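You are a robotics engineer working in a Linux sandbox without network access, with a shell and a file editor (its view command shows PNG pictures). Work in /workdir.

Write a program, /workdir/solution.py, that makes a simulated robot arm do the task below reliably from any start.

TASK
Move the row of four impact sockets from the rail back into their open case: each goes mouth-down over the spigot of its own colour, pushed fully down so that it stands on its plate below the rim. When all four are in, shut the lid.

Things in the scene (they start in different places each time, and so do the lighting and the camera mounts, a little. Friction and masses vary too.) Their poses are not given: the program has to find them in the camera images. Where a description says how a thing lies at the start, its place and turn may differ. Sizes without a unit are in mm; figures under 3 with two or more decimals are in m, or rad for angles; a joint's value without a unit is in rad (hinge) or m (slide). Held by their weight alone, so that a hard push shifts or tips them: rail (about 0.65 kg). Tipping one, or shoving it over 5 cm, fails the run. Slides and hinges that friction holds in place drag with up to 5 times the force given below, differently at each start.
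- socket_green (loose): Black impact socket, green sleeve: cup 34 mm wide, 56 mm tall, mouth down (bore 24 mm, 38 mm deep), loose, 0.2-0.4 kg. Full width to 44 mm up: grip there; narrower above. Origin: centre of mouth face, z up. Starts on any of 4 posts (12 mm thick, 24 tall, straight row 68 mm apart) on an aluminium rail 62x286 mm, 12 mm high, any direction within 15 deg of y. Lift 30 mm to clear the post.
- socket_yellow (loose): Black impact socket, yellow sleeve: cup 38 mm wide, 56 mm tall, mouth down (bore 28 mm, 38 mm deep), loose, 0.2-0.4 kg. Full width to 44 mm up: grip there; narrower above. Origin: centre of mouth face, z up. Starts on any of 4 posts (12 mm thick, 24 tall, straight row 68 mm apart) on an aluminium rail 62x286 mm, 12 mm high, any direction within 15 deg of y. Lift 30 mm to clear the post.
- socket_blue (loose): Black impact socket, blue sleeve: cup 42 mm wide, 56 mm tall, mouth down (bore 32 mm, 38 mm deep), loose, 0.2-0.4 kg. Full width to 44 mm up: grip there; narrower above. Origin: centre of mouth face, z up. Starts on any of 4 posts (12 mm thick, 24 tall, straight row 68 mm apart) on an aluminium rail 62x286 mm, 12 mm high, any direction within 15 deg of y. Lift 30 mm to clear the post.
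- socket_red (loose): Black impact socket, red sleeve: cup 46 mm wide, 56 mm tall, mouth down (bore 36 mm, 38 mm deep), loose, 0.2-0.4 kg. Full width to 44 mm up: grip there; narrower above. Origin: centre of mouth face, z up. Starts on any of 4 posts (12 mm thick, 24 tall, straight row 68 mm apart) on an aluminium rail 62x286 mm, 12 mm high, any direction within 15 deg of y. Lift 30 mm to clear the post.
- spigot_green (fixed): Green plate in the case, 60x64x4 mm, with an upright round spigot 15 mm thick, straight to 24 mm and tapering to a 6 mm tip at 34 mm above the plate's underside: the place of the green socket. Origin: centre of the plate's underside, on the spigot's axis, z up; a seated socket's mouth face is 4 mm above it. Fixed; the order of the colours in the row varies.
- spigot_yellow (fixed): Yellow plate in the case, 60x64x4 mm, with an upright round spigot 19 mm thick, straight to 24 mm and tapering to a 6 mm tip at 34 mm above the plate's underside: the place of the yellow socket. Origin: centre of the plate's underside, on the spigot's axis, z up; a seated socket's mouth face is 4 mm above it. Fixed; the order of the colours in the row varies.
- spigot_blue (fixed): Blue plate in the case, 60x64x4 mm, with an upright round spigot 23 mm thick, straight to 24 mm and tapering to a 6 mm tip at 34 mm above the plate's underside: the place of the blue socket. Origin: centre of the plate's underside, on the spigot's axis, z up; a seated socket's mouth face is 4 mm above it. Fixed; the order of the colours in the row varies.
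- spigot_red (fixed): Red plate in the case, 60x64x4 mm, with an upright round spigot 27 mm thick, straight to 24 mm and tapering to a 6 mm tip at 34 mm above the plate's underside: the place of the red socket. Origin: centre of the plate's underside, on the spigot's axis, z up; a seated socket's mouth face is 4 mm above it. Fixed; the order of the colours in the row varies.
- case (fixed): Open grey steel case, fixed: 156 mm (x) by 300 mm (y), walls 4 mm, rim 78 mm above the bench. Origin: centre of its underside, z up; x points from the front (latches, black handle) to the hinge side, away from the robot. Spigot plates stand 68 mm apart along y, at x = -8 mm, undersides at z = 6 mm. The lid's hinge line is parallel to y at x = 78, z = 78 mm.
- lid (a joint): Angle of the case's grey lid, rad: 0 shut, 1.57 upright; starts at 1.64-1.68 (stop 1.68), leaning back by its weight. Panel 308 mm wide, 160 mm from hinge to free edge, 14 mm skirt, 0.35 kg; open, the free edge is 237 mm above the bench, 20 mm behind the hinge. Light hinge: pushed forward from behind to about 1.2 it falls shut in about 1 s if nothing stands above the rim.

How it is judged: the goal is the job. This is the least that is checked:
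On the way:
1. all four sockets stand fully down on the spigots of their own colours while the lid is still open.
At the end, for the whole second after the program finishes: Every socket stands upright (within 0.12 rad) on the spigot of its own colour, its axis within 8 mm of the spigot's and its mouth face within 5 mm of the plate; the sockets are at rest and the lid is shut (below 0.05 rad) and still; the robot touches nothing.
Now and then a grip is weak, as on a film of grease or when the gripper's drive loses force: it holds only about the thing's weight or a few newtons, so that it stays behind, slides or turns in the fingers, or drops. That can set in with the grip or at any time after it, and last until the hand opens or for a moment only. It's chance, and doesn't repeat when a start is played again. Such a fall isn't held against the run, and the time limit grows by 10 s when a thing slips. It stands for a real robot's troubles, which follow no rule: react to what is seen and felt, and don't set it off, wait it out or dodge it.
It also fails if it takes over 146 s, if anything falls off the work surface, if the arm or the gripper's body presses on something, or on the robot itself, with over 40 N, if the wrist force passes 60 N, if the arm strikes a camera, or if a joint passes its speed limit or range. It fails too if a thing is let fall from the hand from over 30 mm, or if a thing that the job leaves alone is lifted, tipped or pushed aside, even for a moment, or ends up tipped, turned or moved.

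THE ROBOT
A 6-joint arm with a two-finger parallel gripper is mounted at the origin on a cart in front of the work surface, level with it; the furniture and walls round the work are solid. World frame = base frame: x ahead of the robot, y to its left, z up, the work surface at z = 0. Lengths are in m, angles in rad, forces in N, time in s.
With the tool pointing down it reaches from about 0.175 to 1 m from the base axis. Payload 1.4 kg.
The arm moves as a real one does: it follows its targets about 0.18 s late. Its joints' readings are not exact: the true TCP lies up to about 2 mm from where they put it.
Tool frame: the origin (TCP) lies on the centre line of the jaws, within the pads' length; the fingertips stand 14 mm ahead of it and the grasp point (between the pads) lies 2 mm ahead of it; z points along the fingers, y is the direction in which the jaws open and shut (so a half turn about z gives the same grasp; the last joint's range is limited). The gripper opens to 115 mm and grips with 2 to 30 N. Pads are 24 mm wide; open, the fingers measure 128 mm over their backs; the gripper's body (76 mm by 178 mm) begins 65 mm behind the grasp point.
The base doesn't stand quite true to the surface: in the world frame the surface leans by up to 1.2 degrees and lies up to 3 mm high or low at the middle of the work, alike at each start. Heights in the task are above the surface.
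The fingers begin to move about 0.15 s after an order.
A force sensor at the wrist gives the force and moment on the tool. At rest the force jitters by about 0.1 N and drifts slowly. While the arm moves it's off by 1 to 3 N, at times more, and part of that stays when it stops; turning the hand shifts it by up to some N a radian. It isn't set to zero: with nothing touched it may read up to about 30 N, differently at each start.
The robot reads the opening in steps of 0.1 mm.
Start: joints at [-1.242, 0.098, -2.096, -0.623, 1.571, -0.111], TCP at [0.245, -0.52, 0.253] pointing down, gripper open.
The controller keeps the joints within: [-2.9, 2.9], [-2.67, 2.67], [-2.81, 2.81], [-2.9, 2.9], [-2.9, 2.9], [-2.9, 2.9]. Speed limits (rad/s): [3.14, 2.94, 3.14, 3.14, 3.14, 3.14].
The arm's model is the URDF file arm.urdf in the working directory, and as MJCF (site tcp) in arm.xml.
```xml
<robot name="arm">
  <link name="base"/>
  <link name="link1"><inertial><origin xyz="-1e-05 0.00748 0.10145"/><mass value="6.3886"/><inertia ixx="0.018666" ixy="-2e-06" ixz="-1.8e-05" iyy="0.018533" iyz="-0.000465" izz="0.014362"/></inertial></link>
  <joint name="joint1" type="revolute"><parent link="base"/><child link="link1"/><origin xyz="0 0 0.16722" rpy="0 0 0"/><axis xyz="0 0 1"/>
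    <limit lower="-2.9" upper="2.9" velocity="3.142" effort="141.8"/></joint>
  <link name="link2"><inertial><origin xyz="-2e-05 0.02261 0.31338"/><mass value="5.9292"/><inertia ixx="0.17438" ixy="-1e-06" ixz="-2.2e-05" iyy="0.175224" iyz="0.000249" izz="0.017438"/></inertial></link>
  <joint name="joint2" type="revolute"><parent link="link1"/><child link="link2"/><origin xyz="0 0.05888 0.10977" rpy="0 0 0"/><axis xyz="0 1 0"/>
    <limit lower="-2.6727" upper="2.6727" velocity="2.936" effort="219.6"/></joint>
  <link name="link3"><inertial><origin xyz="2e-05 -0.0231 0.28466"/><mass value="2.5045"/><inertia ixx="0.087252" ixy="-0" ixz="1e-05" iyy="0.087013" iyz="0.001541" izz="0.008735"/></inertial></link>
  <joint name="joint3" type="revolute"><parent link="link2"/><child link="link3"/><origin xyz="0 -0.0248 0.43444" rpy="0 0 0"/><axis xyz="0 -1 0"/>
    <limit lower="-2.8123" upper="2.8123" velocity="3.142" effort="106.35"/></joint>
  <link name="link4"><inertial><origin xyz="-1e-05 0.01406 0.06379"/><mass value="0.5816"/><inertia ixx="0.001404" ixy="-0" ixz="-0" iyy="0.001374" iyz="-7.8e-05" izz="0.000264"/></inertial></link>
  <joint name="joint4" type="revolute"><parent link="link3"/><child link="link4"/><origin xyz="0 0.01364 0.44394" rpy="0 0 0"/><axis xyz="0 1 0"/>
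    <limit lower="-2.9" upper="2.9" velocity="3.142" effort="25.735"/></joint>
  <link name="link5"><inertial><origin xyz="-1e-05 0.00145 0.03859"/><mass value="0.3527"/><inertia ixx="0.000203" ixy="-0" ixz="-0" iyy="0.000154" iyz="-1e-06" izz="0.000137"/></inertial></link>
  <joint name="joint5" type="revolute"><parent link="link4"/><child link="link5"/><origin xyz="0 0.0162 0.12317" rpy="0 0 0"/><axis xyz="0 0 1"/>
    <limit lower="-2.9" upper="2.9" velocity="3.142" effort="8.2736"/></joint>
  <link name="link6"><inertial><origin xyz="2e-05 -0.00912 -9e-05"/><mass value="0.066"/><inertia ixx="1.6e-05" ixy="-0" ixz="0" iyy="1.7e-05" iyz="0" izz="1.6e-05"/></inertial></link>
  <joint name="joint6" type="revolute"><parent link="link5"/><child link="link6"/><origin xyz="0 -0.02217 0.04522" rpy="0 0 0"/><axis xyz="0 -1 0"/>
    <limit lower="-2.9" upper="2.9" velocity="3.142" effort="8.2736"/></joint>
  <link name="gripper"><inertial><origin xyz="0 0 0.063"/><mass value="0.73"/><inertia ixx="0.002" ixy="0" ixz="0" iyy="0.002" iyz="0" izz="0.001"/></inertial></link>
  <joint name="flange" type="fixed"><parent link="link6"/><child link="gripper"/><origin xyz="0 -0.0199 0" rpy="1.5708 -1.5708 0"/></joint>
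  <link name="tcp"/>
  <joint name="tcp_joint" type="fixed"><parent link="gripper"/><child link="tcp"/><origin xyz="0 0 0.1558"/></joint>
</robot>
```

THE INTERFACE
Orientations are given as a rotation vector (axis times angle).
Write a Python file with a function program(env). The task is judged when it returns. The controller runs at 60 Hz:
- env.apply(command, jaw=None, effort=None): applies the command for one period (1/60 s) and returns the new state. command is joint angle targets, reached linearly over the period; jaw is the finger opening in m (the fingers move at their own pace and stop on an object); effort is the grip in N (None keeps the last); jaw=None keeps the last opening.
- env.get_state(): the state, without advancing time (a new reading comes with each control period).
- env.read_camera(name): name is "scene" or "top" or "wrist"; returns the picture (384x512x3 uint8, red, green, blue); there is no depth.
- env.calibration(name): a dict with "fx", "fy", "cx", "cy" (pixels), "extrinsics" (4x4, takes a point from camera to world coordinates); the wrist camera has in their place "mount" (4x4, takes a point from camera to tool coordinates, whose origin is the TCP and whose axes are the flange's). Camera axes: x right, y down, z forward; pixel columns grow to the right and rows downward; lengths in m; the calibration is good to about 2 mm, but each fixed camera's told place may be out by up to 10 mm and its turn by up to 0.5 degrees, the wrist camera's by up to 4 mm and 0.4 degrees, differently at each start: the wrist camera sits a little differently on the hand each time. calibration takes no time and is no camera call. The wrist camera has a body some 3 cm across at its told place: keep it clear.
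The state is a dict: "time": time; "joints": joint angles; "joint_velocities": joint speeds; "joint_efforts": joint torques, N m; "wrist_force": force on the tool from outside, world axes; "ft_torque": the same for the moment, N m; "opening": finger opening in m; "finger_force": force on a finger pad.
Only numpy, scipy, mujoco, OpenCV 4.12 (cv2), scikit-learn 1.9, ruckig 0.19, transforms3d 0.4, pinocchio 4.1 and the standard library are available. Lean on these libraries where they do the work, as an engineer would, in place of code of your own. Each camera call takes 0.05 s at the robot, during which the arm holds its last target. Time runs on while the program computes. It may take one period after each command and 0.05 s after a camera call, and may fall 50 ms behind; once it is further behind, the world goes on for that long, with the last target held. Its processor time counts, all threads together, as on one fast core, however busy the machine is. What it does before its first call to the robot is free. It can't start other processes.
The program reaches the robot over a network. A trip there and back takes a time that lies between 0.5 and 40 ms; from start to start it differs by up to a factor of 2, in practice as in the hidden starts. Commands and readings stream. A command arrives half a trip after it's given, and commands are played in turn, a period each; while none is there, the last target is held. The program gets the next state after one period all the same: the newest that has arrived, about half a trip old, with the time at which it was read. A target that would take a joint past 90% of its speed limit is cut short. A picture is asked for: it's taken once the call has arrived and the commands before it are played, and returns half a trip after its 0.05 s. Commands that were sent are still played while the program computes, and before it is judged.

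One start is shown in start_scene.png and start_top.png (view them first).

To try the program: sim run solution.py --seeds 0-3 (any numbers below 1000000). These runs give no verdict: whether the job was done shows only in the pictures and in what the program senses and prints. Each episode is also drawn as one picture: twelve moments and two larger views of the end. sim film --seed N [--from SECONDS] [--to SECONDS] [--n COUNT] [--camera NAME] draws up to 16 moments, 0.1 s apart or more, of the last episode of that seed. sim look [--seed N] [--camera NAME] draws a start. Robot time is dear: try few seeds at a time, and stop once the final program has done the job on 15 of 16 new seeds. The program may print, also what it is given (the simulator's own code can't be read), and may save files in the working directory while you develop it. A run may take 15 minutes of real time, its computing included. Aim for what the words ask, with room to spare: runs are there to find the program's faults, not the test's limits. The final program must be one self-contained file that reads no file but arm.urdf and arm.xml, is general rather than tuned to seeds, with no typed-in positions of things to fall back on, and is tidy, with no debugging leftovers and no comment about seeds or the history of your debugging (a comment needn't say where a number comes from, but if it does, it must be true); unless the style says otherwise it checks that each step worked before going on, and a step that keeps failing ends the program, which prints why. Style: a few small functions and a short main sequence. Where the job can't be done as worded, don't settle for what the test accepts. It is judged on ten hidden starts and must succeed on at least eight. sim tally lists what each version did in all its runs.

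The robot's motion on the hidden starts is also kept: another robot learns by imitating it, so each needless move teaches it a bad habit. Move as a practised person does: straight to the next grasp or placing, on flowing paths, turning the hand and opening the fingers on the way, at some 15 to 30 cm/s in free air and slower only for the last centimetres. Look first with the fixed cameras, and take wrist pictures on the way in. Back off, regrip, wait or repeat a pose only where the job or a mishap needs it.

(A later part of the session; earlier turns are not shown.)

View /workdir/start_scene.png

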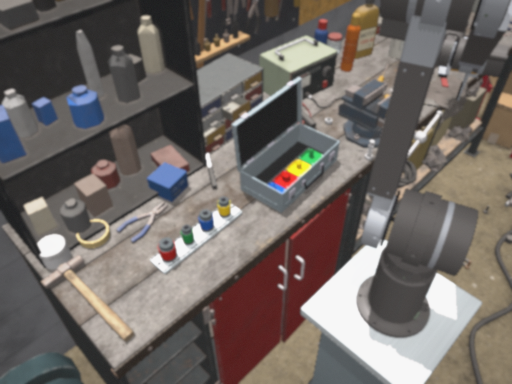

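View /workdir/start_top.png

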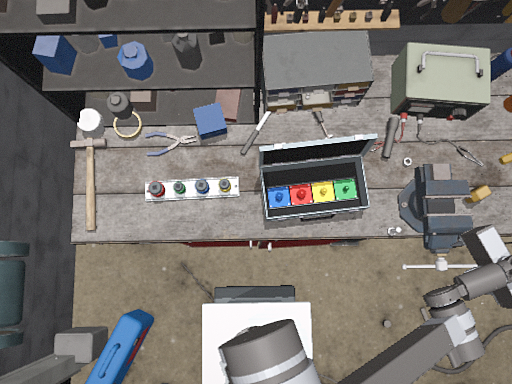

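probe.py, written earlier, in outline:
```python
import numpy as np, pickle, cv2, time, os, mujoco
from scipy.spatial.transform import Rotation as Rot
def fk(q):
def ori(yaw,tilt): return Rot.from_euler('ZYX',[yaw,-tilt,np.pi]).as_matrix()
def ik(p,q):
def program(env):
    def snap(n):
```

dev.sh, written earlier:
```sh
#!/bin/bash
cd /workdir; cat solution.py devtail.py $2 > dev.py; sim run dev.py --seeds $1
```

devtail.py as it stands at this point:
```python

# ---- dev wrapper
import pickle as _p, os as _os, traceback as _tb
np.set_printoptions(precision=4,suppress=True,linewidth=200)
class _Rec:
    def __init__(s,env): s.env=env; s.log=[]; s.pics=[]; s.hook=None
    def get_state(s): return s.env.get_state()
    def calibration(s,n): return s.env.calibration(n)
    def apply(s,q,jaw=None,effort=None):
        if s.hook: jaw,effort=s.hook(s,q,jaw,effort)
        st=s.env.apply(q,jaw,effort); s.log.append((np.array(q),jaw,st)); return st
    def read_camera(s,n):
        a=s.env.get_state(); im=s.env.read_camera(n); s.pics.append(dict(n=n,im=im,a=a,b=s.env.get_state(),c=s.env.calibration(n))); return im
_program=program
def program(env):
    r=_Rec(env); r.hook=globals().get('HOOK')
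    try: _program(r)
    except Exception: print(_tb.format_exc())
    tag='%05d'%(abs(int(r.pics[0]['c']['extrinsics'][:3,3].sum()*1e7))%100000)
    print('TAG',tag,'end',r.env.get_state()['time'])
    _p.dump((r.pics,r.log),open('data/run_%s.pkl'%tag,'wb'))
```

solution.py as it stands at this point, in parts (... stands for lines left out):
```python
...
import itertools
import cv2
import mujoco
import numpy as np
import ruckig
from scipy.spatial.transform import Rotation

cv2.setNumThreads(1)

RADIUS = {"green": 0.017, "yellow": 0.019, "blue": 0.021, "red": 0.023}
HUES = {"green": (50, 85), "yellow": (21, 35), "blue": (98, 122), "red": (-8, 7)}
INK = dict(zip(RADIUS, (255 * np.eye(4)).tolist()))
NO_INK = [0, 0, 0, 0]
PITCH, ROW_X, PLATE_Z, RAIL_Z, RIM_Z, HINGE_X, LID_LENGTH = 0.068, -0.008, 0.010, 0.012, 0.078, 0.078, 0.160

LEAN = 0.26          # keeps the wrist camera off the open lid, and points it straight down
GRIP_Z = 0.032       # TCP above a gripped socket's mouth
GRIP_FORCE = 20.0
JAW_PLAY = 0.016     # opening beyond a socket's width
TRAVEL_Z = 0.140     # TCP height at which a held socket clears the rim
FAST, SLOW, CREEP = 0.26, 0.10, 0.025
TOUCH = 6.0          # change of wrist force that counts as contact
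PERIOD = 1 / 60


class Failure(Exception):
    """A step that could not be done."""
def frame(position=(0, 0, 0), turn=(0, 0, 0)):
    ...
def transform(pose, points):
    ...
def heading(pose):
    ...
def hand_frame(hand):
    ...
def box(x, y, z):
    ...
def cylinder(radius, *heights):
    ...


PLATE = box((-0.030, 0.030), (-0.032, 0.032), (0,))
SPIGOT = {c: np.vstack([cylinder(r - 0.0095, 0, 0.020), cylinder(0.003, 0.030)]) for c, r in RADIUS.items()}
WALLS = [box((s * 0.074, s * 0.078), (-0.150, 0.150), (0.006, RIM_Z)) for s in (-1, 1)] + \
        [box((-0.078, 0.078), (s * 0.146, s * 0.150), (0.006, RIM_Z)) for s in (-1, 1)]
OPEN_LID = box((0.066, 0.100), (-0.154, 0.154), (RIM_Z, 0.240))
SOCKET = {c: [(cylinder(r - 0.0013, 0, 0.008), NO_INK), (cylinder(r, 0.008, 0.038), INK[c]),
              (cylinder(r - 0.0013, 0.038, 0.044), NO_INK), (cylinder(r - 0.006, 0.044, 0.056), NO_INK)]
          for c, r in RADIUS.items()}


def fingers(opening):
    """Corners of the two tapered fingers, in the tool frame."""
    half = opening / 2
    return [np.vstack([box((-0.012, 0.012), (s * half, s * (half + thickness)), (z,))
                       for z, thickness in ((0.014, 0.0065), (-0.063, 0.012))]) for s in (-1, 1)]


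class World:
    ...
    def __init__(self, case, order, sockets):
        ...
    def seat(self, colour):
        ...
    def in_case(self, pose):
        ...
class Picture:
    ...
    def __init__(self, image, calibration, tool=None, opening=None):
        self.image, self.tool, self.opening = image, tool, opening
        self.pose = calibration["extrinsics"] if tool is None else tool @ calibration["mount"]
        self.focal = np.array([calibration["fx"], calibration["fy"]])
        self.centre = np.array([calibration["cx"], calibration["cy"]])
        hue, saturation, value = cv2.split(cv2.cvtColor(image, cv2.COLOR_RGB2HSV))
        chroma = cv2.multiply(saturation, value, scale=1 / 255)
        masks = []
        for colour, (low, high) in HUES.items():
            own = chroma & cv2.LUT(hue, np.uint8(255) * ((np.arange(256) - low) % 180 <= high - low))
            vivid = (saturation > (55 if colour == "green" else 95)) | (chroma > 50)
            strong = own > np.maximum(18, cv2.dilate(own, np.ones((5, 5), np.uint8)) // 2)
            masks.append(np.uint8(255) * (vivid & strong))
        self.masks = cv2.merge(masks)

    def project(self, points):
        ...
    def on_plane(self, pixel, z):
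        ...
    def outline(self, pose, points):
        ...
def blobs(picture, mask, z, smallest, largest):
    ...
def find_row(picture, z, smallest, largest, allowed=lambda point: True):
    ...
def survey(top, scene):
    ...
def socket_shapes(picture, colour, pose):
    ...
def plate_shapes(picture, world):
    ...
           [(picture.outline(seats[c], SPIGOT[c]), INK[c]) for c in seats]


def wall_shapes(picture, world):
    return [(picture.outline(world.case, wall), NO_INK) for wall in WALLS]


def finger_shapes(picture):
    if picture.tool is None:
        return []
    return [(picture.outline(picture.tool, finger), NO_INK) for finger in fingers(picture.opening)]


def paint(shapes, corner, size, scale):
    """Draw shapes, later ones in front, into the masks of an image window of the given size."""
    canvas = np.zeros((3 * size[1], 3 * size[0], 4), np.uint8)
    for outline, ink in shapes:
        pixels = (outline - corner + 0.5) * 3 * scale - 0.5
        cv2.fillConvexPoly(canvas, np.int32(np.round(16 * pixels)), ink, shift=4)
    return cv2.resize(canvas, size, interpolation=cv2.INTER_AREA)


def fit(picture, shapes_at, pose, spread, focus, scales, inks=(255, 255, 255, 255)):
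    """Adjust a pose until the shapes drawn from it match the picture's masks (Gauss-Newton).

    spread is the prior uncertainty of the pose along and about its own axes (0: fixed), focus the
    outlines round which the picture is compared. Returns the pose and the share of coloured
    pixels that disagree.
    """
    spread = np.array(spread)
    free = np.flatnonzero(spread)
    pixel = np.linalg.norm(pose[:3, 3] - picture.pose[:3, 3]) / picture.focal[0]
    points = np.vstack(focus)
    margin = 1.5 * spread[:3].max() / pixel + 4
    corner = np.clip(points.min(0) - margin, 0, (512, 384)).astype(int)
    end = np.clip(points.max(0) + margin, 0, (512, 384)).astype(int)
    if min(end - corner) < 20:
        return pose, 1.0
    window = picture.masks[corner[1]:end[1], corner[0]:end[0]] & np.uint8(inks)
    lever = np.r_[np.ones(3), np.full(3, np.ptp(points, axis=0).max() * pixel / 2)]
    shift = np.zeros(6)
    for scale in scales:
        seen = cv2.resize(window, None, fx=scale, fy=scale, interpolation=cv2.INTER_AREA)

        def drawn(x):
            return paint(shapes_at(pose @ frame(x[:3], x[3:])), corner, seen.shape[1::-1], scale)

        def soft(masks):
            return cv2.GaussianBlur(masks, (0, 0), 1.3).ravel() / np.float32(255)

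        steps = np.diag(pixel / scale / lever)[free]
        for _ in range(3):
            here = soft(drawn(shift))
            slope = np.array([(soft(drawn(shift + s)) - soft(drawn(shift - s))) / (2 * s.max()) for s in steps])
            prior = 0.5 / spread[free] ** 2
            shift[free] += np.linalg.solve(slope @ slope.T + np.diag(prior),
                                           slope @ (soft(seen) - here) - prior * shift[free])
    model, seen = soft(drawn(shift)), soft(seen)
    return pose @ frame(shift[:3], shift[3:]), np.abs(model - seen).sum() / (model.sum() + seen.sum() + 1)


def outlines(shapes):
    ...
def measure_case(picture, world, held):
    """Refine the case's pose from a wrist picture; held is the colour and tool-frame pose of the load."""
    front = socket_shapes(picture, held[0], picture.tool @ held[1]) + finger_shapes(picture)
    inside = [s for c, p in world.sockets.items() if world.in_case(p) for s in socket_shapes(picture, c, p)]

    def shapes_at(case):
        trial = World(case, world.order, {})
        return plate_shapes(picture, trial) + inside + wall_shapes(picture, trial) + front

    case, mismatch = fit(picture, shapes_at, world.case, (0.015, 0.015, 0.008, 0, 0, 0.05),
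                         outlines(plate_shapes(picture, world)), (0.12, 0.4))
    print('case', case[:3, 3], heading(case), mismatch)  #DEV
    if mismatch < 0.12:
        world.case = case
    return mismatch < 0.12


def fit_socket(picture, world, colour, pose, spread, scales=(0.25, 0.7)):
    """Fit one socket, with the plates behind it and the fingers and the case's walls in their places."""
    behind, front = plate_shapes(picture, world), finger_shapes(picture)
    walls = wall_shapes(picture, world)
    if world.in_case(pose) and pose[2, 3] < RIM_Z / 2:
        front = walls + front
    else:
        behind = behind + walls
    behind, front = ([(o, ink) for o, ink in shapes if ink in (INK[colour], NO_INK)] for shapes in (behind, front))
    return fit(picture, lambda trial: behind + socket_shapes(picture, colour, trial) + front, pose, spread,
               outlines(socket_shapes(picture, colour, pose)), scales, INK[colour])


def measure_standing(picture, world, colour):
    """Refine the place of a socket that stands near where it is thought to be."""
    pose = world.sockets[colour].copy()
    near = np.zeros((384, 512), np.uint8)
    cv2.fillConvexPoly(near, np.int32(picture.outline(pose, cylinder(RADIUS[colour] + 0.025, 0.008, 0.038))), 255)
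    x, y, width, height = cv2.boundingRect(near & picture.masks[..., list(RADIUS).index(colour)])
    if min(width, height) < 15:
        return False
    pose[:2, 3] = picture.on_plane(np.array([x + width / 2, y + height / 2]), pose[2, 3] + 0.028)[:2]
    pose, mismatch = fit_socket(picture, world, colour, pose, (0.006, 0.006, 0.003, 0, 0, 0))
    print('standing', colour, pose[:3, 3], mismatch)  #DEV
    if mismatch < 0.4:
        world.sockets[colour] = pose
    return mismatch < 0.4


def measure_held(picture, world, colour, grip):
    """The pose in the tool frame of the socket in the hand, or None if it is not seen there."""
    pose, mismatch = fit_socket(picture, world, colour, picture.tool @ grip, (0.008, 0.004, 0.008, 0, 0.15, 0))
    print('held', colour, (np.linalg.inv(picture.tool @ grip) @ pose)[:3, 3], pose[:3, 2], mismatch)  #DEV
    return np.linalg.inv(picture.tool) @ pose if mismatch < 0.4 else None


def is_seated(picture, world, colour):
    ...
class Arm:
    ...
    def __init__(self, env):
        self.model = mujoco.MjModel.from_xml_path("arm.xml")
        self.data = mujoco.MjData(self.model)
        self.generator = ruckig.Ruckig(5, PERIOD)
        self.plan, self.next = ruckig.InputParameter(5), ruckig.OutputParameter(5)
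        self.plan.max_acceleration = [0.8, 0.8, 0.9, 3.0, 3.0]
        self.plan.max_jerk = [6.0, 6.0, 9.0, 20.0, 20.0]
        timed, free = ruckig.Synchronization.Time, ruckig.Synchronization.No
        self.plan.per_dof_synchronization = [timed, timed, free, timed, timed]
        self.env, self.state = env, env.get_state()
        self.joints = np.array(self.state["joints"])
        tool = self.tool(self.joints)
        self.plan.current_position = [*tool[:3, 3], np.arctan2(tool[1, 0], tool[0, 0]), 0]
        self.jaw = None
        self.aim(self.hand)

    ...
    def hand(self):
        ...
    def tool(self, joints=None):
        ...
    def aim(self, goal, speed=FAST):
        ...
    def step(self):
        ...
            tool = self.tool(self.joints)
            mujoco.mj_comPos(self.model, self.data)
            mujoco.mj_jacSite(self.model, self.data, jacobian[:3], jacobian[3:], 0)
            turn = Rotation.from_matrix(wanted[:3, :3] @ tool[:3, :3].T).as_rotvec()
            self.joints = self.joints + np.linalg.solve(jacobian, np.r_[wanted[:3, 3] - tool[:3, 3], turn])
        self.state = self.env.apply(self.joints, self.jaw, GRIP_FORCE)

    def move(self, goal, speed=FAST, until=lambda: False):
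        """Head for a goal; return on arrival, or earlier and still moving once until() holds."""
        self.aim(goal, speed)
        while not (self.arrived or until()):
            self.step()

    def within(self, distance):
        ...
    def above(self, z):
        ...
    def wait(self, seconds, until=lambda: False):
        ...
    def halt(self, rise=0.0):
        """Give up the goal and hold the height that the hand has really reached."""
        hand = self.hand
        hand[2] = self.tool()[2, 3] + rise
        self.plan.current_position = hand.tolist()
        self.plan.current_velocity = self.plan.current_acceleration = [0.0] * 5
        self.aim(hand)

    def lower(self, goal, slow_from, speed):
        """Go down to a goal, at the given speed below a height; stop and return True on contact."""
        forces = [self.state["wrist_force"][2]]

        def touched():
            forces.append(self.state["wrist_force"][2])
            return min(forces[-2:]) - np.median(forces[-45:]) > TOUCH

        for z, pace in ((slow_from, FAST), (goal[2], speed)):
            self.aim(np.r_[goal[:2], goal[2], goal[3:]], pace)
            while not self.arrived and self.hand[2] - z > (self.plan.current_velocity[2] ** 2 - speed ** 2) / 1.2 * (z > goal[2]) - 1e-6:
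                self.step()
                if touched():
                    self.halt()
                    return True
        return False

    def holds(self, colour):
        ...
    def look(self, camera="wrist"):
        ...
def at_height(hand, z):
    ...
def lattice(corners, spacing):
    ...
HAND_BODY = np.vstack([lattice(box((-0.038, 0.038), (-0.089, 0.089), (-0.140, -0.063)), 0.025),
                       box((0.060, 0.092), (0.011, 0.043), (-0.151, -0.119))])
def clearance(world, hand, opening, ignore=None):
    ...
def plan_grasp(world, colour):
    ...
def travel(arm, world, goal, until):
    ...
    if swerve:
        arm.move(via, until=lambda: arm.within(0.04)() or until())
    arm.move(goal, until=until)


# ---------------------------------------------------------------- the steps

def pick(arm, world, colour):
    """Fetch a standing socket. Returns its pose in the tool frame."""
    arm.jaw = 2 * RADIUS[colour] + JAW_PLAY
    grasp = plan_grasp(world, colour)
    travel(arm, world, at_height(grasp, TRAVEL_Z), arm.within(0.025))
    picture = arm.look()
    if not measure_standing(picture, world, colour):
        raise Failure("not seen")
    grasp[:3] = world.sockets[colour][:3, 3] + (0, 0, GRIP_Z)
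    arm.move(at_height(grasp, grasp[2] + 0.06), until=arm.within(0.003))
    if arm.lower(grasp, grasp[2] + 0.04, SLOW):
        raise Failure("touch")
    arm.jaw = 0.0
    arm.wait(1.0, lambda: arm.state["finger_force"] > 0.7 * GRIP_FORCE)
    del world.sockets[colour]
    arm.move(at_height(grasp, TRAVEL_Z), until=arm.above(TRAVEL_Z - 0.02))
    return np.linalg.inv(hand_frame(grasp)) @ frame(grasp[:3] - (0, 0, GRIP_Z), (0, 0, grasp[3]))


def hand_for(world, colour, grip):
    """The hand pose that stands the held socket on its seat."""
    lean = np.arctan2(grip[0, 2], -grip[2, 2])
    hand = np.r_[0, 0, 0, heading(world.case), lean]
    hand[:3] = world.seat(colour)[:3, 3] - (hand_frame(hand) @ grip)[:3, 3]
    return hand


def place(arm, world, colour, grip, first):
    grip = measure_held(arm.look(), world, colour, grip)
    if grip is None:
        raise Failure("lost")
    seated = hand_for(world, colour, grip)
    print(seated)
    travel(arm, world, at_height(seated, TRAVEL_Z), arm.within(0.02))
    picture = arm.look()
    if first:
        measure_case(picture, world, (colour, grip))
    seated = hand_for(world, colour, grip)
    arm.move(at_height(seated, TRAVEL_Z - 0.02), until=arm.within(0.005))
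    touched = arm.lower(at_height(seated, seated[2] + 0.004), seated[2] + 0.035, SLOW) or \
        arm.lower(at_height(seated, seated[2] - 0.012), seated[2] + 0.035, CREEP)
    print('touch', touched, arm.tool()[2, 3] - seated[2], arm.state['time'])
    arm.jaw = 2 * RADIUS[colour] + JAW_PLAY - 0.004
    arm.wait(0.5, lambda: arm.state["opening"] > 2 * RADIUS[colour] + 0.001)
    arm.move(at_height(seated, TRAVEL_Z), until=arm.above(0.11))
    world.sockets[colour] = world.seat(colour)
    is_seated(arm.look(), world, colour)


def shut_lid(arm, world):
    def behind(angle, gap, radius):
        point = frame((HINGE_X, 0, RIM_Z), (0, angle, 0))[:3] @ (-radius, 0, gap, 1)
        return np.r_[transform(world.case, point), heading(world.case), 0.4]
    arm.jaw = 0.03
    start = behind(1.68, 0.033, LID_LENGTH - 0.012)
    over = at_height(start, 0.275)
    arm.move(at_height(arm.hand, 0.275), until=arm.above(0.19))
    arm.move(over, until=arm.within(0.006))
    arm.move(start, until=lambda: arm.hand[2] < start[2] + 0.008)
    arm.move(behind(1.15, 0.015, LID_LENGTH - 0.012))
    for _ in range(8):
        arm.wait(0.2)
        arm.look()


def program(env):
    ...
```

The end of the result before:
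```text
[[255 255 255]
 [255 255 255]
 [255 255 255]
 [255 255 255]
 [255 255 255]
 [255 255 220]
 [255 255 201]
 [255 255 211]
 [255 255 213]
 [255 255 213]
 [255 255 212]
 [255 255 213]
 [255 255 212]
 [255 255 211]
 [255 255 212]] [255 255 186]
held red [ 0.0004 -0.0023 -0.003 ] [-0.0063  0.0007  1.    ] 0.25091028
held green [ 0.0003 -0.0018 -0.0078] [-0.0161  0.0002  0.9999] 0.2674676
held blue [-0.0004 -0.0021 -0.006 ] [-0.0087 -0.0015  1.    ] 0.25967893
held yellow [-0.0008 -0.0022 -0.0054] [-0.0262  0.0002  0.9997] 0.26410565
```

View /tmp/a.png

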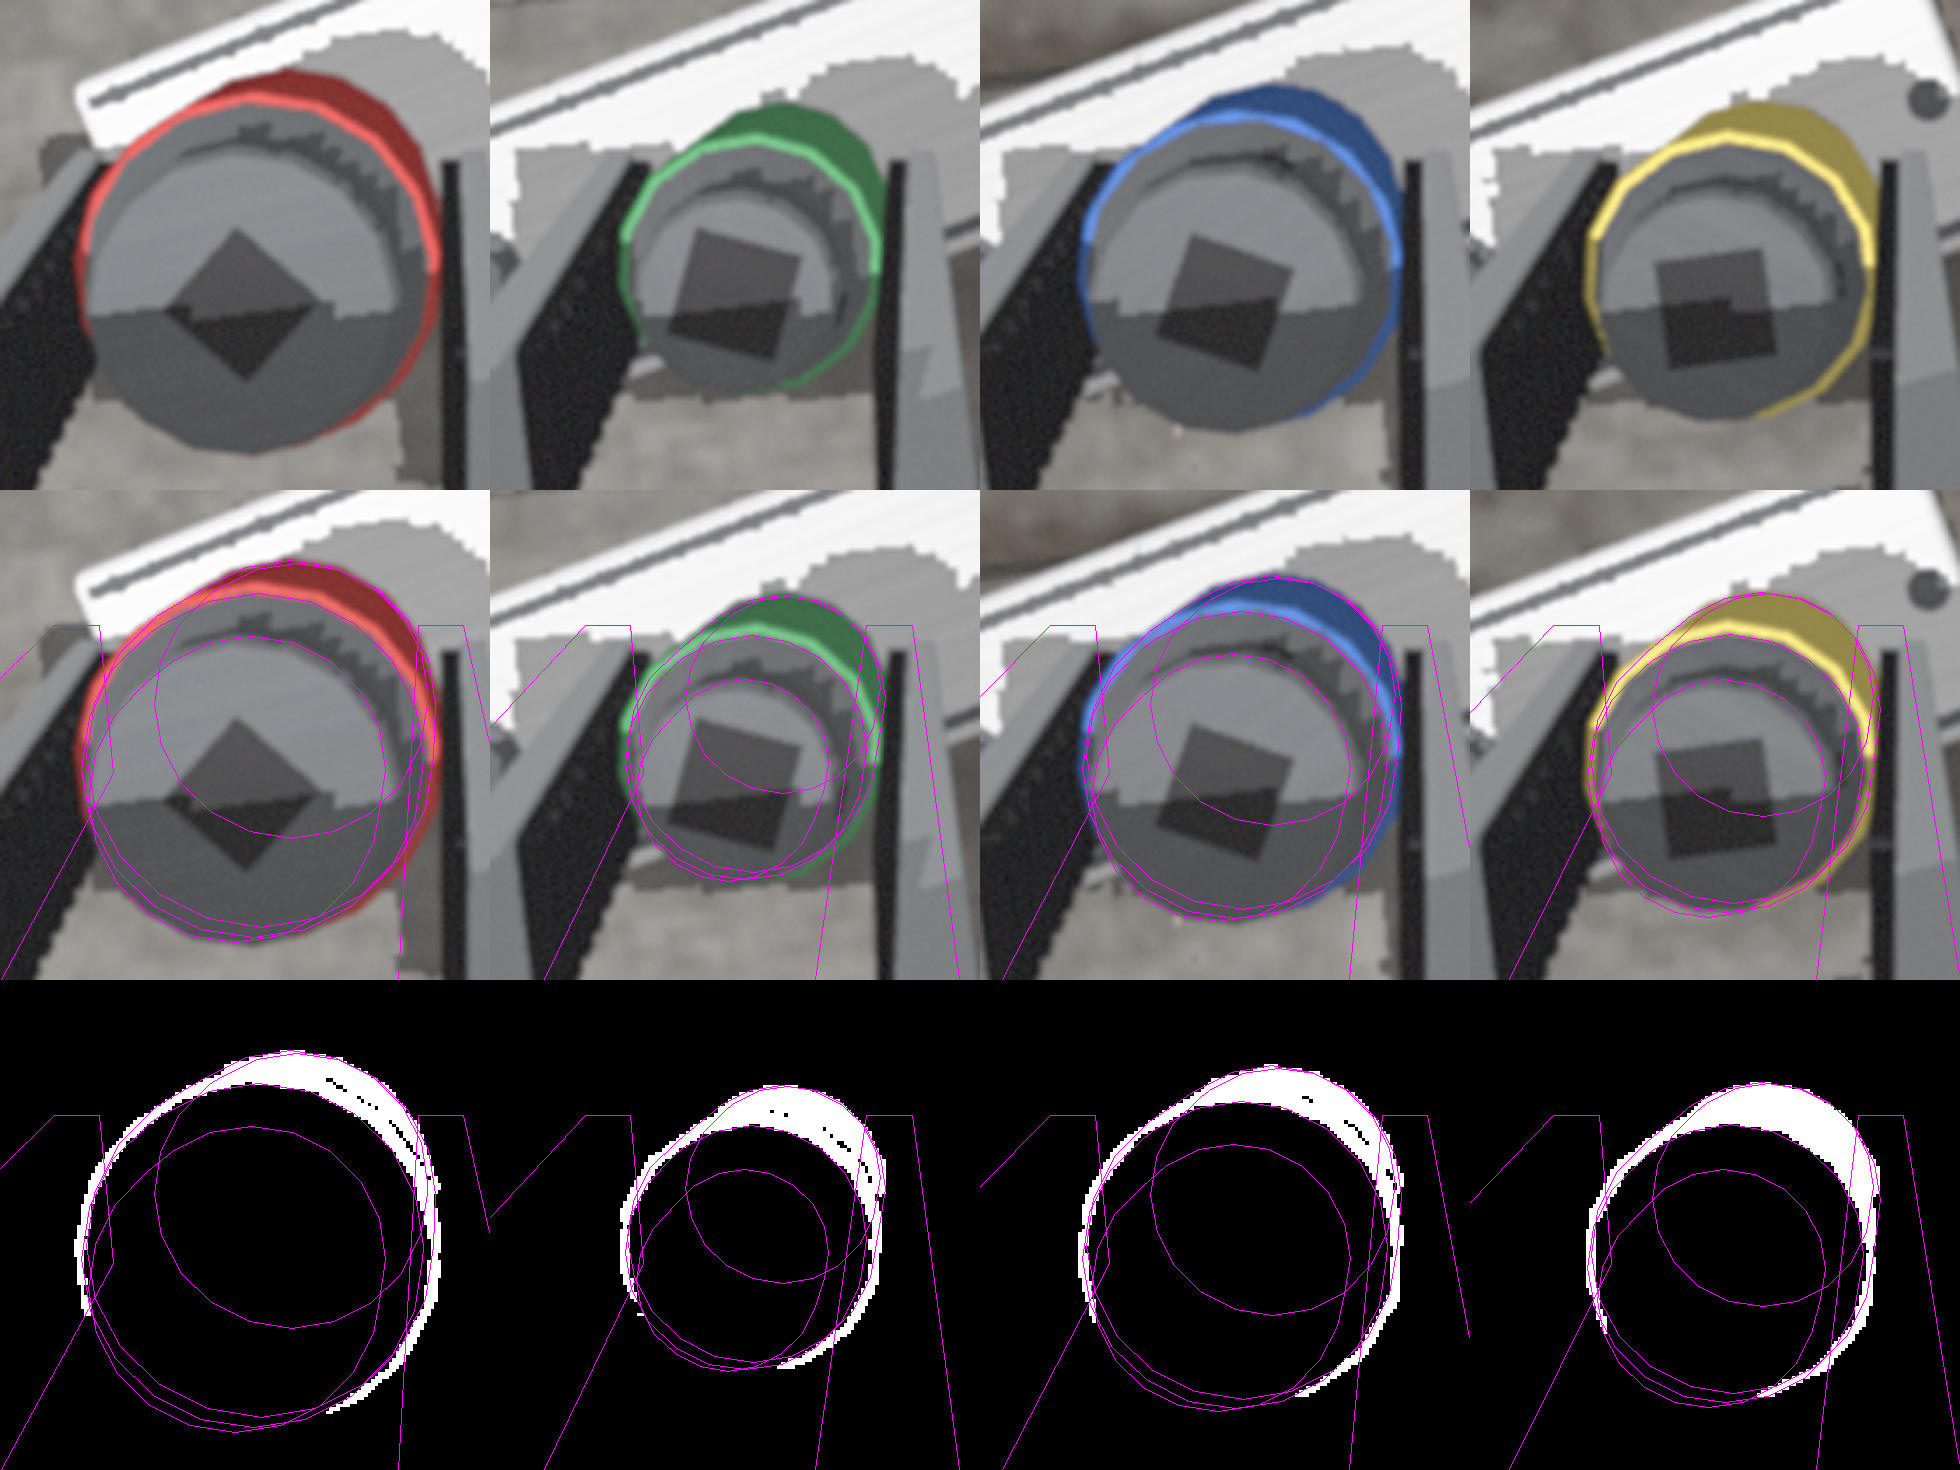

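```bash
cd /workdir; cat > t6.py <<'E'
from solution import *
import solution as S
import pickle,time
from probe import fk
from scipy.optimize import minimize
np.set_printoptions(precision=4,suppress=True,linewidth=200)
pics,log=pickle.load(open('data/run_96386.pkl','rb'))
pics2,_=pickle.load(open('data/probe.pkl','rb'))
mk=lambda pics:[Picture(p['im'],p['c'],*( (fk(p['a']['joints']),p['a']['opening']) if p['n']=='wrist' else ())) for p in pics]
P=mk(pics);Q=mk(pics2)
g=np.linalg.inv(hand_frame([0,0,GRIP_Z,0,LEAN]))
X=dict(red=(.4265,.007),green=(.4436,-.061),blue=(.461,-.128),yellow=(.478,-.193))
obs=[(P[i],c,P[i].tool@g@frame((0,-.002,0))) for i,c in ((3,'red'),(7,'green'),(11,'blue'),(15,'yellow'))]
obs+=[(p,c,frame((*X[c],.0125))) for p,c in ((Q[3],'red'),(Q[3],'green'),(Q[3],'blue'),(Q[4],'blue'),(Q[4],'red'),(Q[4],'green'),(P[7],'yellow'),(P[7],'blue'),(P[3],'blue'),(P[3],'green'),(P[11],'yellow'))]
def run(d,v=False):
    dr,z0,z1,ci,hi=d/1e3
    for c,r in RADIUS.items(): S.SOCKET[c]=[(cylinder(r-ci,0,z0),NO_INK),(cylinder(r+dr,z0,z1),INK[c]),(cylinder(r-ci,z1,max(z1,.044)),NO_INK),(cylinder(r-hi,.044,.056),NO_INK)]
    R=[]
    for p,c,q in obs:
        r,e=fit(p,lambda x:socket_shapes(p,c,x),q,(.005,.005,.008,0,0,0),outlines(socket_shapes(p,c,q)),(.3,.8),INK[c]);R.append((r[2,3]-q[2,3],e))
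    R=np.array(R)
    if v: print(d,R.T*[[1e3],[1]],sep='\n')
    return R[:,1].mean()+10*np.sqrt((R[:,0]**2).mean())
d=np.array([0,8,38,1.3,6.]);run(d,1)
r=minimize(run,d,method='Nelder-Mead',options=dict(initial_simplex=np.vstack([d,d+np.diag([.4,3,4,.5,-1])]),maxfev=130));run(r.x,1)
E
OMP_NUM_THREADS=1 python t6.py
```

```text
[ 0.   8.  38.   1.3  6. ]
[[ 3.6428 -1.577   0.3274 -2.3652  0.6429 -7.0175 -8.5067 -0.0805 -0.5947 -8.2735 -1.7761 -4.0412  0.1566 -0.8523 -3.464 ]
 [ 0.1566  0.1539  0.1546  0.1685  0.0676  0.1006  0.3586  0.0991  0.3761  0.1867  0.1074  0.2176  0.0943  0.1664  0.2593]]
[-0.9296 11.1859 43.2939  2.3352  5.7581]
[[ 3.7186  2.0815  0.693   0.8817 -0.1969 -3.525   0.9829 -0.5198  2.5982 -0.9861 -1.3859 -1.5076 -0.1698  1.365   0.6592]
 [ 0.0845  0.0869  0.0942  0.0699  0.0335  0.0497  0.1119  0.0452  0.0846  0.0578  0.0433  0.0799  0.0395  0.0737  0.0713]]
```

```bash
cd /workdir; python - <<'E'
s=open('solution.py').read()
def rep(a,b,n=1):
    global s
    assert s.count(a)>=1,a
    s=s.replace(a,b)
def between(a,b,new):
    global s
    i=s.index(a); j=s.index(b,i) if b else len(s)
    s=s[:i]+new+s[j:]
between("SOCKET = {","\n\ndef fingers",'''SOCKET = {c: [(cylinder(r - 0.0022, 0, 0.011), NO_INK), (cylinder(r - 0.0008, 0.011, 0.043), INK[c]),
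              (cylinder(r - 0.0022, 0.043, 0.044), NO_INK), (cylinder(r - 0.006, 0.044, 0.056), NO_INK)]
          for c, r in RADIUS.items()}    # sections as they look, from the mouth up
''')
rep("GRIP_FORCE = 20.0","GRIP_FORCE = 16.0")
rep("TRAVEL_Z = 0.140     # TCP height at which a held socket clears the rim","TRAVEL_Z = 0.145     # TCP height at which a held socket clears the rim, even if it has slid")
rep("FAST, SLOW, CREEP = 0.26, 0.10, 0.025","FAST, CREEP = 0.26, 0.025")
rep("| (chroma > 50)","| (chroma > 50) | (value > 250)")
between("def finger_shapes","def paint",'''def finger_shapes(picture):
    """The fingers, drawn oversize because the wrist camera's place is only roughly known."""
    if picture.tool is None:
        return []
    slack = box((-0.004, 0.004), (-0.004, 0.004), (0,))
    return [(picture.outline(picture.tool, (finger[:, None] + slack).reshape(-1, 3)), NO_INK)
            for finger in fingers(picture.opening)]


''')
rep("focus, scales, inks=(255, 255, 255, 255)):","focus, scales, inks=ALL_INKS, hidden=()):")
rep("NO_INK = [0, 0, 0, 0]","NO_INK, ALL_INKS = [0, 0, 0, 0], [255, 255, 255, 255]")
rep(" & np.uint8(inks)\n"," & np.uint8(inks)\n    for outline, _ in hidden:\n        cv2.fillConvexPoly(window, np.int32(outline - corner), NO_INK)\n")
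rep("paint(shapes_at(pose @ frame(x[:3], x[3:])), corner,","paint([*shapes_at(pose @ frame(x[:3], x[3:])), *hidden], corner,")
rep("wall_shapes(picture, trial) + front","wall_shapes(picture, trial)")
rep("(0.12, 0.4))","(0.12, 0.4), hidden=front)")
between("def fit_socket","def measure_standing",'''def fit_socket(picture, world, colour, pose, spread, held=False):
    """Fit one socket, with the plates and the case's walls in their places."""
    behind = [(outline, ink) for outline, ink in plate_shapes(picture, world) if ink == INK[colour]]
    walls, front = wall_shapes(picture, world), []
    (front if world.in_case(pose) and not held else behind).extend(walls)
    return fit(picture, lambda trial: behind + socket_shapes(picture, colour, trial) + front, pose, spread,
               outlines(socket_shapes(picture, colour, pose)), (0.25, 0.7), INK[colour],
               hidden=[] if held else finger_shapes(picture))


''')
rep("(0.008, 0.004, 0.008, 0, 0.15, 0))","(0.008, 0.004, 0.008, 0, 0.15, 0), True)")
between("    def lower(","    def holds",'''    def lower(self, goal, beyond=0.0, last_speed=CREEP):
        """Go down to a goal ever more slowly, and on by a set distance; stop and return True on contact."""
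        self.aim(at_height(goal, goal[2] - beyond))
        forces = []
        while not self.arrived:
            speed = np.clip(4.0 * (self.hand[2] - goal[2]), last_speed, FAST)
            self.aim(self.goal, speed)
            self.step()
            forces.append(self.state["wrist_force"][2])
            if min(forces[-2:]) - np.median(forces[-45:]) > TOUCH:
                self.halt()
                return True
        return False

''')
open('solution.py','w').write(s)
E
cat > t7.py <<'E'
from solution import *
class E:
    def __init__(s): s.q=np.array([-1.242, 0.098, -2.096, -0.623, 1.571, -0.111])
    def get_state(s): return dict(joints=s.q,wrist_force=np.zeros(3))
    def apply(s,q,*a): s.q=q; L.append((a_.hand[2],a_.plan.current_velocity[2],a_.plan.current_acceleration[2])); return s.get_state()
L=[];a_=Arm(E());a_.lower(at_height(a_.hand,.15),.01);print(np.round(L,3)[::2].tolist())
E
python t7.py; python - <<'E'
import pickle
pics,log=pickle.load(open('/workdir/data/run_96386.pkl','rb'))
print([p['a']['opening'] for p in pics])
E
```

```text
[[0.252, -0.001, -0.15], [0.252, -0.011, -0.45], [0.251, -0.031, -0.75], [0.25, -0.06, -0.9], [0.247, -0.09, -0.9], [0.244, -0.12, -0.9], [0.239, -0.15, -0.9], [0.234, -0.18, -0.9], [0.227, -0.21, -0.9], [0.22, -0.237, -0.65], [0.212, -0.253, -0.35], [0.203, -0.26, -0.05], [0.195, -0.257, 0.25], [0.186, -0.243, 0.55], [0.178, -0.22, 0.85], [0.172, -0.19, 0.9], [0.166, -0.16, 0.9], [0.161, -0.13, 0.9], [0.157, -0.1, 0.9], [0.154, -0.07, 0.9], [0.152, -0.04, 0.9], [0.152, -0.011, 0.75], [0.152, 0.009, 0.45], [0.152, 0.019, 0.15], [0.153, 0.019, -0.15], [0.153, 0.009, -0.45], [0.153, -0.01, -0.523], [0.153, -0.022, -0.223], [0.152, -0.025, 0.0], [0.151, -0.025, 0.0], [0.15, -0.025, 0.0], [0.149, -0.025, 0.0], [0.149, -0.025, 0.0], [0.148, -0.025, 0.0], [0.147, -0.025, 0.0], [0.146, -0.025, 0.0], [0.145, -0.025, 0.0], [0.144, -0.025, 0.0], [0.144, -0.025, 0.0], [0.143, -0.025, 0.0], [0.142, -0.025, 0.0], [0.141, -0.024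, 0.096], [0.14, -0.016, 0.396], [0.14, -0.004, 0.252], [0.14, 0.0, 0.0]]
[0.115128, 0.115128, 0.061992, 0.046008, 0.046008, 0.057996, 0.050004, 0.03402, 0.03402, 0.046008, 0.057996, 0.041256, 0.041256, 0.054, 0.054, 0.037475999999999995, 0.037475999999999995, 0.050004, 0.030024, 0.030024, 0.030024, 0.030024, 0.030024, 0.030024, 0.030024, 0.030024]
```

```bash
cd /workdir; cat > ed.py <<'E'
s=open('solution.py').read()
def rep(a,b):
    global s
    assert s.count(a)>=1,a
    s=s.replace(a,b)
def between(a,b,new):
    global s
    i=s.index(a); j=s.index(b,i) if b else len(s)
    s=s[:i]+new+s[j:]
def save(): open('solution.py','w').write(s)
E
python - <<'E'
from ed import *
between("    def aim(","    def step",'''    def aim(self, goal, sink=None):
        """Set the goal; with sink given, the hand goes down at that speed whatever the goal's height."""
        modes = [ruckig.ControlInterface.Position] * 5
        if sink:
            modes[2] = ruckig.ControlInterface.Velocity
        self.goal, self.arrived = np.array(goal), False
        self.plan.per_dof_control_interface = modes
        self.plan.target_position = self.goal.tolist()
        self.plan.target_velocity = [0, 0, -(sink or 0), 0, 0]

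''')
rep("        self.plan.max_acceleration =","        self.plan.max_velocity = [FAST, FAST, FAST, 1.2, 1.0]\n        self.plan.max_acceleration =")
rep("def move(self, goal, speed=FAST, until","def move(self, goal, until")
rep("        self.aim(goal, speed)\n        while not (self","        self.aim(goal)\n        while not (self")
between("    def lower(","    def holds",'''    def lower(self, goal, beyond=0.0, last_speed=CREEP):
        """Go down to a goal ever more slowly, and on by a set distance; stop and return True on contact."""
        end, forces = at_height(goal, goal[2] - beyond), []
        while True:
            sink = np.clip(3.5 * (self.hand[2] - goal[2]), last_speed, FAST)
            self.aim(end, sink if self.hand[2] > end[2] + 0.1 * last_speed else None)
            self.step()
            forces.append(self.state["wrist_force"][2])
            if min(forces[-2:]) - np.median(forces[-45:]) > TOUCH:
                self.halt()
                return True
            if self.arrived and self.hand[2] < end[2] + 1e-4:
                return False

''')
between("def pick(","def hand_for",'''def pick(arm, world, colour):
    """Fetch a standing socket. Returns its pose in the tool frame."""
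    arm.jaw = 2 * RADIUS[colour] + JAW_PLAY
    grasp = plan_grasp(world, colour)
    travel(arm, world, at_height(grasp, TRAVEL_Z), arm.within(0.045))
    picture = arm.look()
    if not measure_standing(picture, world, colour):
        raise Failure("not seen")
    grasp[:3] = world.sockets[colour][:3, 3] + (0, 0, GRIP_Z)
    arm.move(at_height(grasp, TRAVEL_Z), until=arm.within(0.03))
    if arm.lower(grasp, last_speed=0.05):
        raise Failure("touch")
    arm.jaw = 0.0
    arm.wait(1.0, lambda: arm.state["finger_force"] > 0.7 * GRIP_FORCE)
    del world.sockets[colour]
    arm.move(at_height(grasp, TRAVEL_Z), until=arm.above(TRAVEL_Z - 0.045))
    return np.linalg.inv(hand_frame(grasp)) @ frame(grasp[:3] - (0, 0, GRIP_Z), (0, 0, grasp[3]))


''')
between("def place(","def shut_lid",'''def place(arm, world, colour, grip, first):
    grip = measure_held(arm.look(), world, colour, grip)
    if grip is None:
        raise Failure("lost")
    seated = hand_for(world, colour, grip)
    travel(arm, world, at_height(seated, TRAVEL_Z), lambda: arm.within(0.04)() or not arm.holds(colour))
    picture = arm.look()
    if not arm.holds(colour):
        raise Failure("dropped")
    if first:
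        measure_case(picture, world, (colour, grip))
    measure_held(picture, world, colour, grip)
    seated = hand_for(world, colour, grip)
    arm.move(at_height(seated, TRAVEL_Z), until=arm.within(0.02))
    touched = arm.lower(seated, 0.012)
    print('touch', touched, round(arm.tool()[2, 3] - seated[2], 4), arm.state['time'])
    arm.jaw = 2 * RADIUS[colour] + JAW_PLAY
    arm.wait(0.5, lambda: arm.state["opening"] > 2 * RADIUS[colour] + 0.001)
    arm.move(at_height(seated, TRAVEL_Z), until=arm.above(0.10))
    world.sockets[colour] = world.seat(colour)
    is_seated(arm.look(), world, colour)


''')
rep("range(8):\n        arm.wait(0.2)","range(4):\n        arm.wait(0.2)")
save()
E
python t7.py
cat >> devtail.py <<'E'
E
python - <<'E'
s=open('/workdir/devtail.py').read()
s=s.replace("except Exception: print(_tb.format_exc())","""except Exception:
        print(_tb.format_exc())
        for k in range(3):
            for _ in range(40): r.apply(r.log[-1][0])
            r.read_camera('wrist')
        r.read_camera('top'); r.read_camera('scene')""")
open('/workdir/devtail.py','w').write(s)
E
./dev.sh 1-4
```

```text
[[0.252, -0.001, -0.15], [0.252, -0.011, -0.45], [0.251, -0.031, -0.75], [0.25, -0.06, -0.9], [0.247, -0.09, -0.9], [0.244, -0.12, -0.9], [0.239, -0.15, -0.9], [0.234, -0.18, -0.9], [0.227, -0.21, -0.9], [0.22, -0.237, -0.65], [0.212, -0.253, -0.35], [0.203, -0.26, -0.05], [0.195, -0.257, 0.25], [0.186, -0.243, 0.55], [0.178, -0.22, 0.85], [0.172, -0.19, 0.9], [0.166, -0.16, 0.9], [0.161, -0.13, 0.9], [0.157, -0.1, 0.9], [0.154, -0.07, 0.9], [0.152, -0.045, 0.6], [0.151, -0.03, 0.3], [0.15, -0.025, 0.0], [0.149, -0.025, 0.0], [0.149, -0.025, 0.0], [0.148, -0.025, 0.0], [0.147, -0.025, 0.0], [0.146, -0.025, 0.0], [0.145, -0.025, 0.0], [0.144, -0.025, 0.0], [0.144, -0.025, 0.0], [0.143, -0.025, 0.0], [0.142, -0.026, -0.15], [0.141, -0.026, 0.147], [0.14, -0.016, 0.447], [0.14, -0.003, 0.249], [0.14, -0.0, -0.0]]
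seed 1: ran (32.07 s)
  peaks (forces smoothed over 0.04 s; joint_speed as a share of its limit): {'wrist_N': 44.21, 'joint_speed': 0.35}
  printed:
    grasp [0.4767 0.1976 0.044  0.1047 0.26  ] 0.005956723266774787
    grasp [0.4767 0.1976 0.044  0.1047 0.26  ] 0.005956723266774787
    swerve 0 0.5
    standing green [0.4859 0.1923 0.0111] 0.046187174
    held green [0.0007 0.0005 0.0034] [0.0072 0.0018 1.    ] 0.105894886
    swerve 0 0.5
    case [ 0.4902 -0.1507  0.0041] 0.12322887594274187 0.13763231
    held green [0.     0.     0.0001] [-0.0044  0.0012  1.    ] 0.10438118
    touch True 0.0253 6.975
    seated green [-0.0062  0.0106  0.0066] 0.17349744
    grasp [0.4841 0.2585 0.044  0.1047 0.26  ] 0.008945043857861788
    swerve 0 0.5
    standing blue [0.5002 0.2585 0.0118] 0.05531746
    held blue [0.0007 0.0002 0.0051] [0.0124 0.0034 0.9999] 0.077528566
    swerve 0 0.5
    held blue [0.0006 0.     0.    ] [-0.0162 -0.0015  0.9999] 0.07370223
    touch True 0.0285 12.9333
    seated blue [ 0.0076 -0.0114  0.0308] 0.38237995
    grasp [0.4994 0.3271 0.044  0.1047 0.26  ] 0.012574671982582292
    swerve 0 0.5
    standing red [0.5153 0.3242 0.0149] 0.061394952
    held red [0.0006 0.0001 0.0035] [0.0093 0.0034 1.    ] 0.061139993
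    swerve 0.02 0.25
    held red [0.0005 0.0001 0.0002] [-0.0154 -0.0005  0.9999] 0.082322605
    touch True 0.0259 19.2917
    seated red [ 0.0078 -0.0057  0.0241] 0.36899593
    grasp [0.5208 0.3959 0.044  0.1047 0.26  ] 0.27594758811840603
    swerve 0 0.5
    standing yellow [0.5302 0.3906 0.0162] 0.051055234
    held yellow [0.0009 0.0003 0.0029] [-0.0046  0.0023  1.    ] 0.09000279
    swerve 0.02 0.25
    held yellow [ 0.0001 -0.0002  0.001 ] [0.0023 0.0025 1.    ] 0.10851874
    touch True 0.0247 26.9333
    seated yellow [ 0.0047 -0.0048  0.0299] 0.2963219
    TAG 76348 end 30.775
seed 2: ran (7.22 s)
  peaks (forces smoothed over 0.04 s; joint_speed as a share of its limit): {'wrist_N': 3.84, 'joint_speed': 0.33}
  printed:
    grasp [ 0.5035 -0.0894  0.044  -0.1042  0.26  ] 0.011001484719630295
    grasp [ 0.5035 -0.0894  0.044  -0.1042  0.26  ] 0.011001484719630295
    swerve 0 0.5
    standing red [ 0.5056 -0.0977  0.0081] 0.06476117
    held red [-0.0015 -0.003  -0.0151] [ 0.0205 -0.004   0.9998] 0.100487255
    swerve 0.02 0.25
    Traceback (most recent call last):
      File "/workdir/dev.py", line 587, in program
        try: _program(r)
             ~~~~~~~~^^^
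      File "/workdir/dev.py", line 569, in program
        place(arm, world, colour, pick(arm, world, colour), n == 0)
        ~~~~~^^^^^^^^^^^^^^^^^^^^^^^^^^^^^^^^^^^^^^^^^^^^^^^^^^^^^^
      File "/workdir/dev.py", line 529, in place
        raise Failure("dropped")
    program.Failure: dropped
    
    TAG 01518 end 5.9167
seed 3: ran (36.42 s, 0.12 s of it while the program computed)
  peaks (forces smoothed over 0.04 s; joint_speed as a share of its limit): {'wrist_N': 17.64, 'joint_speed': 0.34}
  printed:
    grasp [0.4296 0.173  0.044  0.0168 0.26  ] 0.005349580967258086
    grasp [0.4296 0.173  0.044  0.0168 0.26  ] 0.005349580967258086
    swerve 0 0.5
    standing green [0.4352 0.1874 0.0115] 0.04072002
    held green [ 0.0016 -0.0025  0.0045] [-0.0007  0.0025  1.    ] 0.07030561
    swerve 0 0.5
    case [ 0.4736 -0.18   -0.0025] 0.021917702918392748 0.054421633
    held green [-0.0001  0.      0.    ] [-0.0034  0.0016  1.    ] 0.075567745
    touch True 0.0012 7.9167
    seated green [ 0.0021 -0.0021  0.0027] 0.05072852
    grasp [0.4416 0.2347 0.044  0.0219 0.26  ] 0.016023559085383585
    swerve 0 0.5
    standing red [0.4517 0.2524 0.014 ] 0.048051737
    held red [ 0.0012 -0.0027  0.0043] [0.0085 0.0043 1.    ] 0.06153379
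    swerve 0 0.5
    held red [0.     0.0001 0.0001] [-0.0036  0.0004  1.    ] 0.07861948
    touch True 0.0032 15.675
    seated red [ 0.0019 -0.0012  0.0039] 0.07034538
    grasp [0.4654 0.3063 0.044  0.0219 0.26  ] 0.00575330184720069
    swerve 0 0.5
    standing yellow [0.4683 0.3181 0.0159] 0.066477574
    held yellow [ 0.0014 -0.0023  0.0028] [-0.007   0.0038  1.    ] 0.08564708
    swerve 0 0.5
    held yellow [-0.0001 -0.0003  0.001 ] [0.0183 0.0007 0.9998] 0.13896944
    touch True 0.0033 23.2917
    seated yellow [ 0.0024 -0.0014  0.0051] 0.09331855
    grasp [0.4798 0.3677 0.044  0.0219 0.26  ] 0.296420191565135
    swerve 0 0.5
    standing blue [0.4849 0.3846 0.0158] 0.0556162
    held blue [ 0.0008 -0.0027  0.0045] [0.0123 0.0042 0.9999] 0.09426068
    swerve 0 0.5
    held blue [ 0.0007 -0.      0.0006] [-0.0177 -0.0001  0.9998] 0.06922526
    touch True 0.0045 30.9167
    seated blue [ 0.0024 -0.0007  0.0062] 0.2707305
    TAG 91512 end 35.0583
seed 4: ran (17.21 s, 0.05 s of it while the program computed)
  peaks (forces smoothed over 0.04 s; joint_speed as a share of its limit): {'wrist_N': 20.65, 'joint_speed': 0.5}
  printed:
    grasp [ 0.4889 -0.0255  0.044   0.4128  0.26  ] 0.008175165523472343
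    grasp [ 0.4889 -0.0255  0.044   0.4128  0.26  ] 0.008175165523472343
    swerve 0 0.5
    standing red [ 0.4998 -0.0323  0.0079] 0.16223297
    held red [-0.0006 -0.0025  0.0009] [0.0448 0.0115 0.9989] 0.15244326
    swerve 0 0.5
    case [ 0.4717  0.2016 -0.0047] -0.10461394013628716 0.04568428
    held red [0.0029 0.0003 0.0158] [0.0203 0.0037 0.9998] 0.24184853
    touch True 0.0053 5.7333
    seated red [ 0.002  -0.0012  0.007 ] 0.13613683
    grasp [ 0.4631 -0.0836  0.044  -0.1046  0.26  ] 0.013890552245951069
    swerve 0 0.5
    standing blue [ 0.4874 -0.1027  0.0043] 0.3949432
    held blue [-0.0029 -0.0023  0.0021] [ 0.054  -0.0086  0.9985] 0.21186729
    swerve 0.02 0.25
    held blue [0.0029 0.0013 0.0202] [ 0.0848 -0.0084  0.9964] 0.35575023
    touch True 0.0047 11.6083
    seated blue [ 0.0022 -0.0013  0.0078] 0.12444502
    grasp [ 0.4545 -0.152   0.044  -0.1046  0.26  ] 0.012401764725453669
    swerve 0 0.5
    standing green [ 0.4735 -0.1718  0.0053] 0.42628565
    Traceback (most recent call last):
      File "/workdir/dev.py", line 587, in program
        try: _program(r)
             ~~~~~~~~^^^
      File "/workdir/dev.py", line 569, in program
        place(arm, world, colour, pick(arm, world, colour), n == 0)
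                                  ~~~~^^^^^^^^^^^^^^^^^^^^
      File "/workdir/dev.py", line 501, in pick
        raise Failure("not seen")
    program.Failure: not seen
    
    TAG 32557 end 15.9083
seed 1 drawn, picture: /workdir/pics/film_8_1.png
seed 2 drawn, picture: /workdir/pics/film_8_2.png
seed 3 drawn, picture: /workdir/pics/film_8_3.png
seed 4 drawn, picture: /workdir/pics/film_8_4.png
4 run
```

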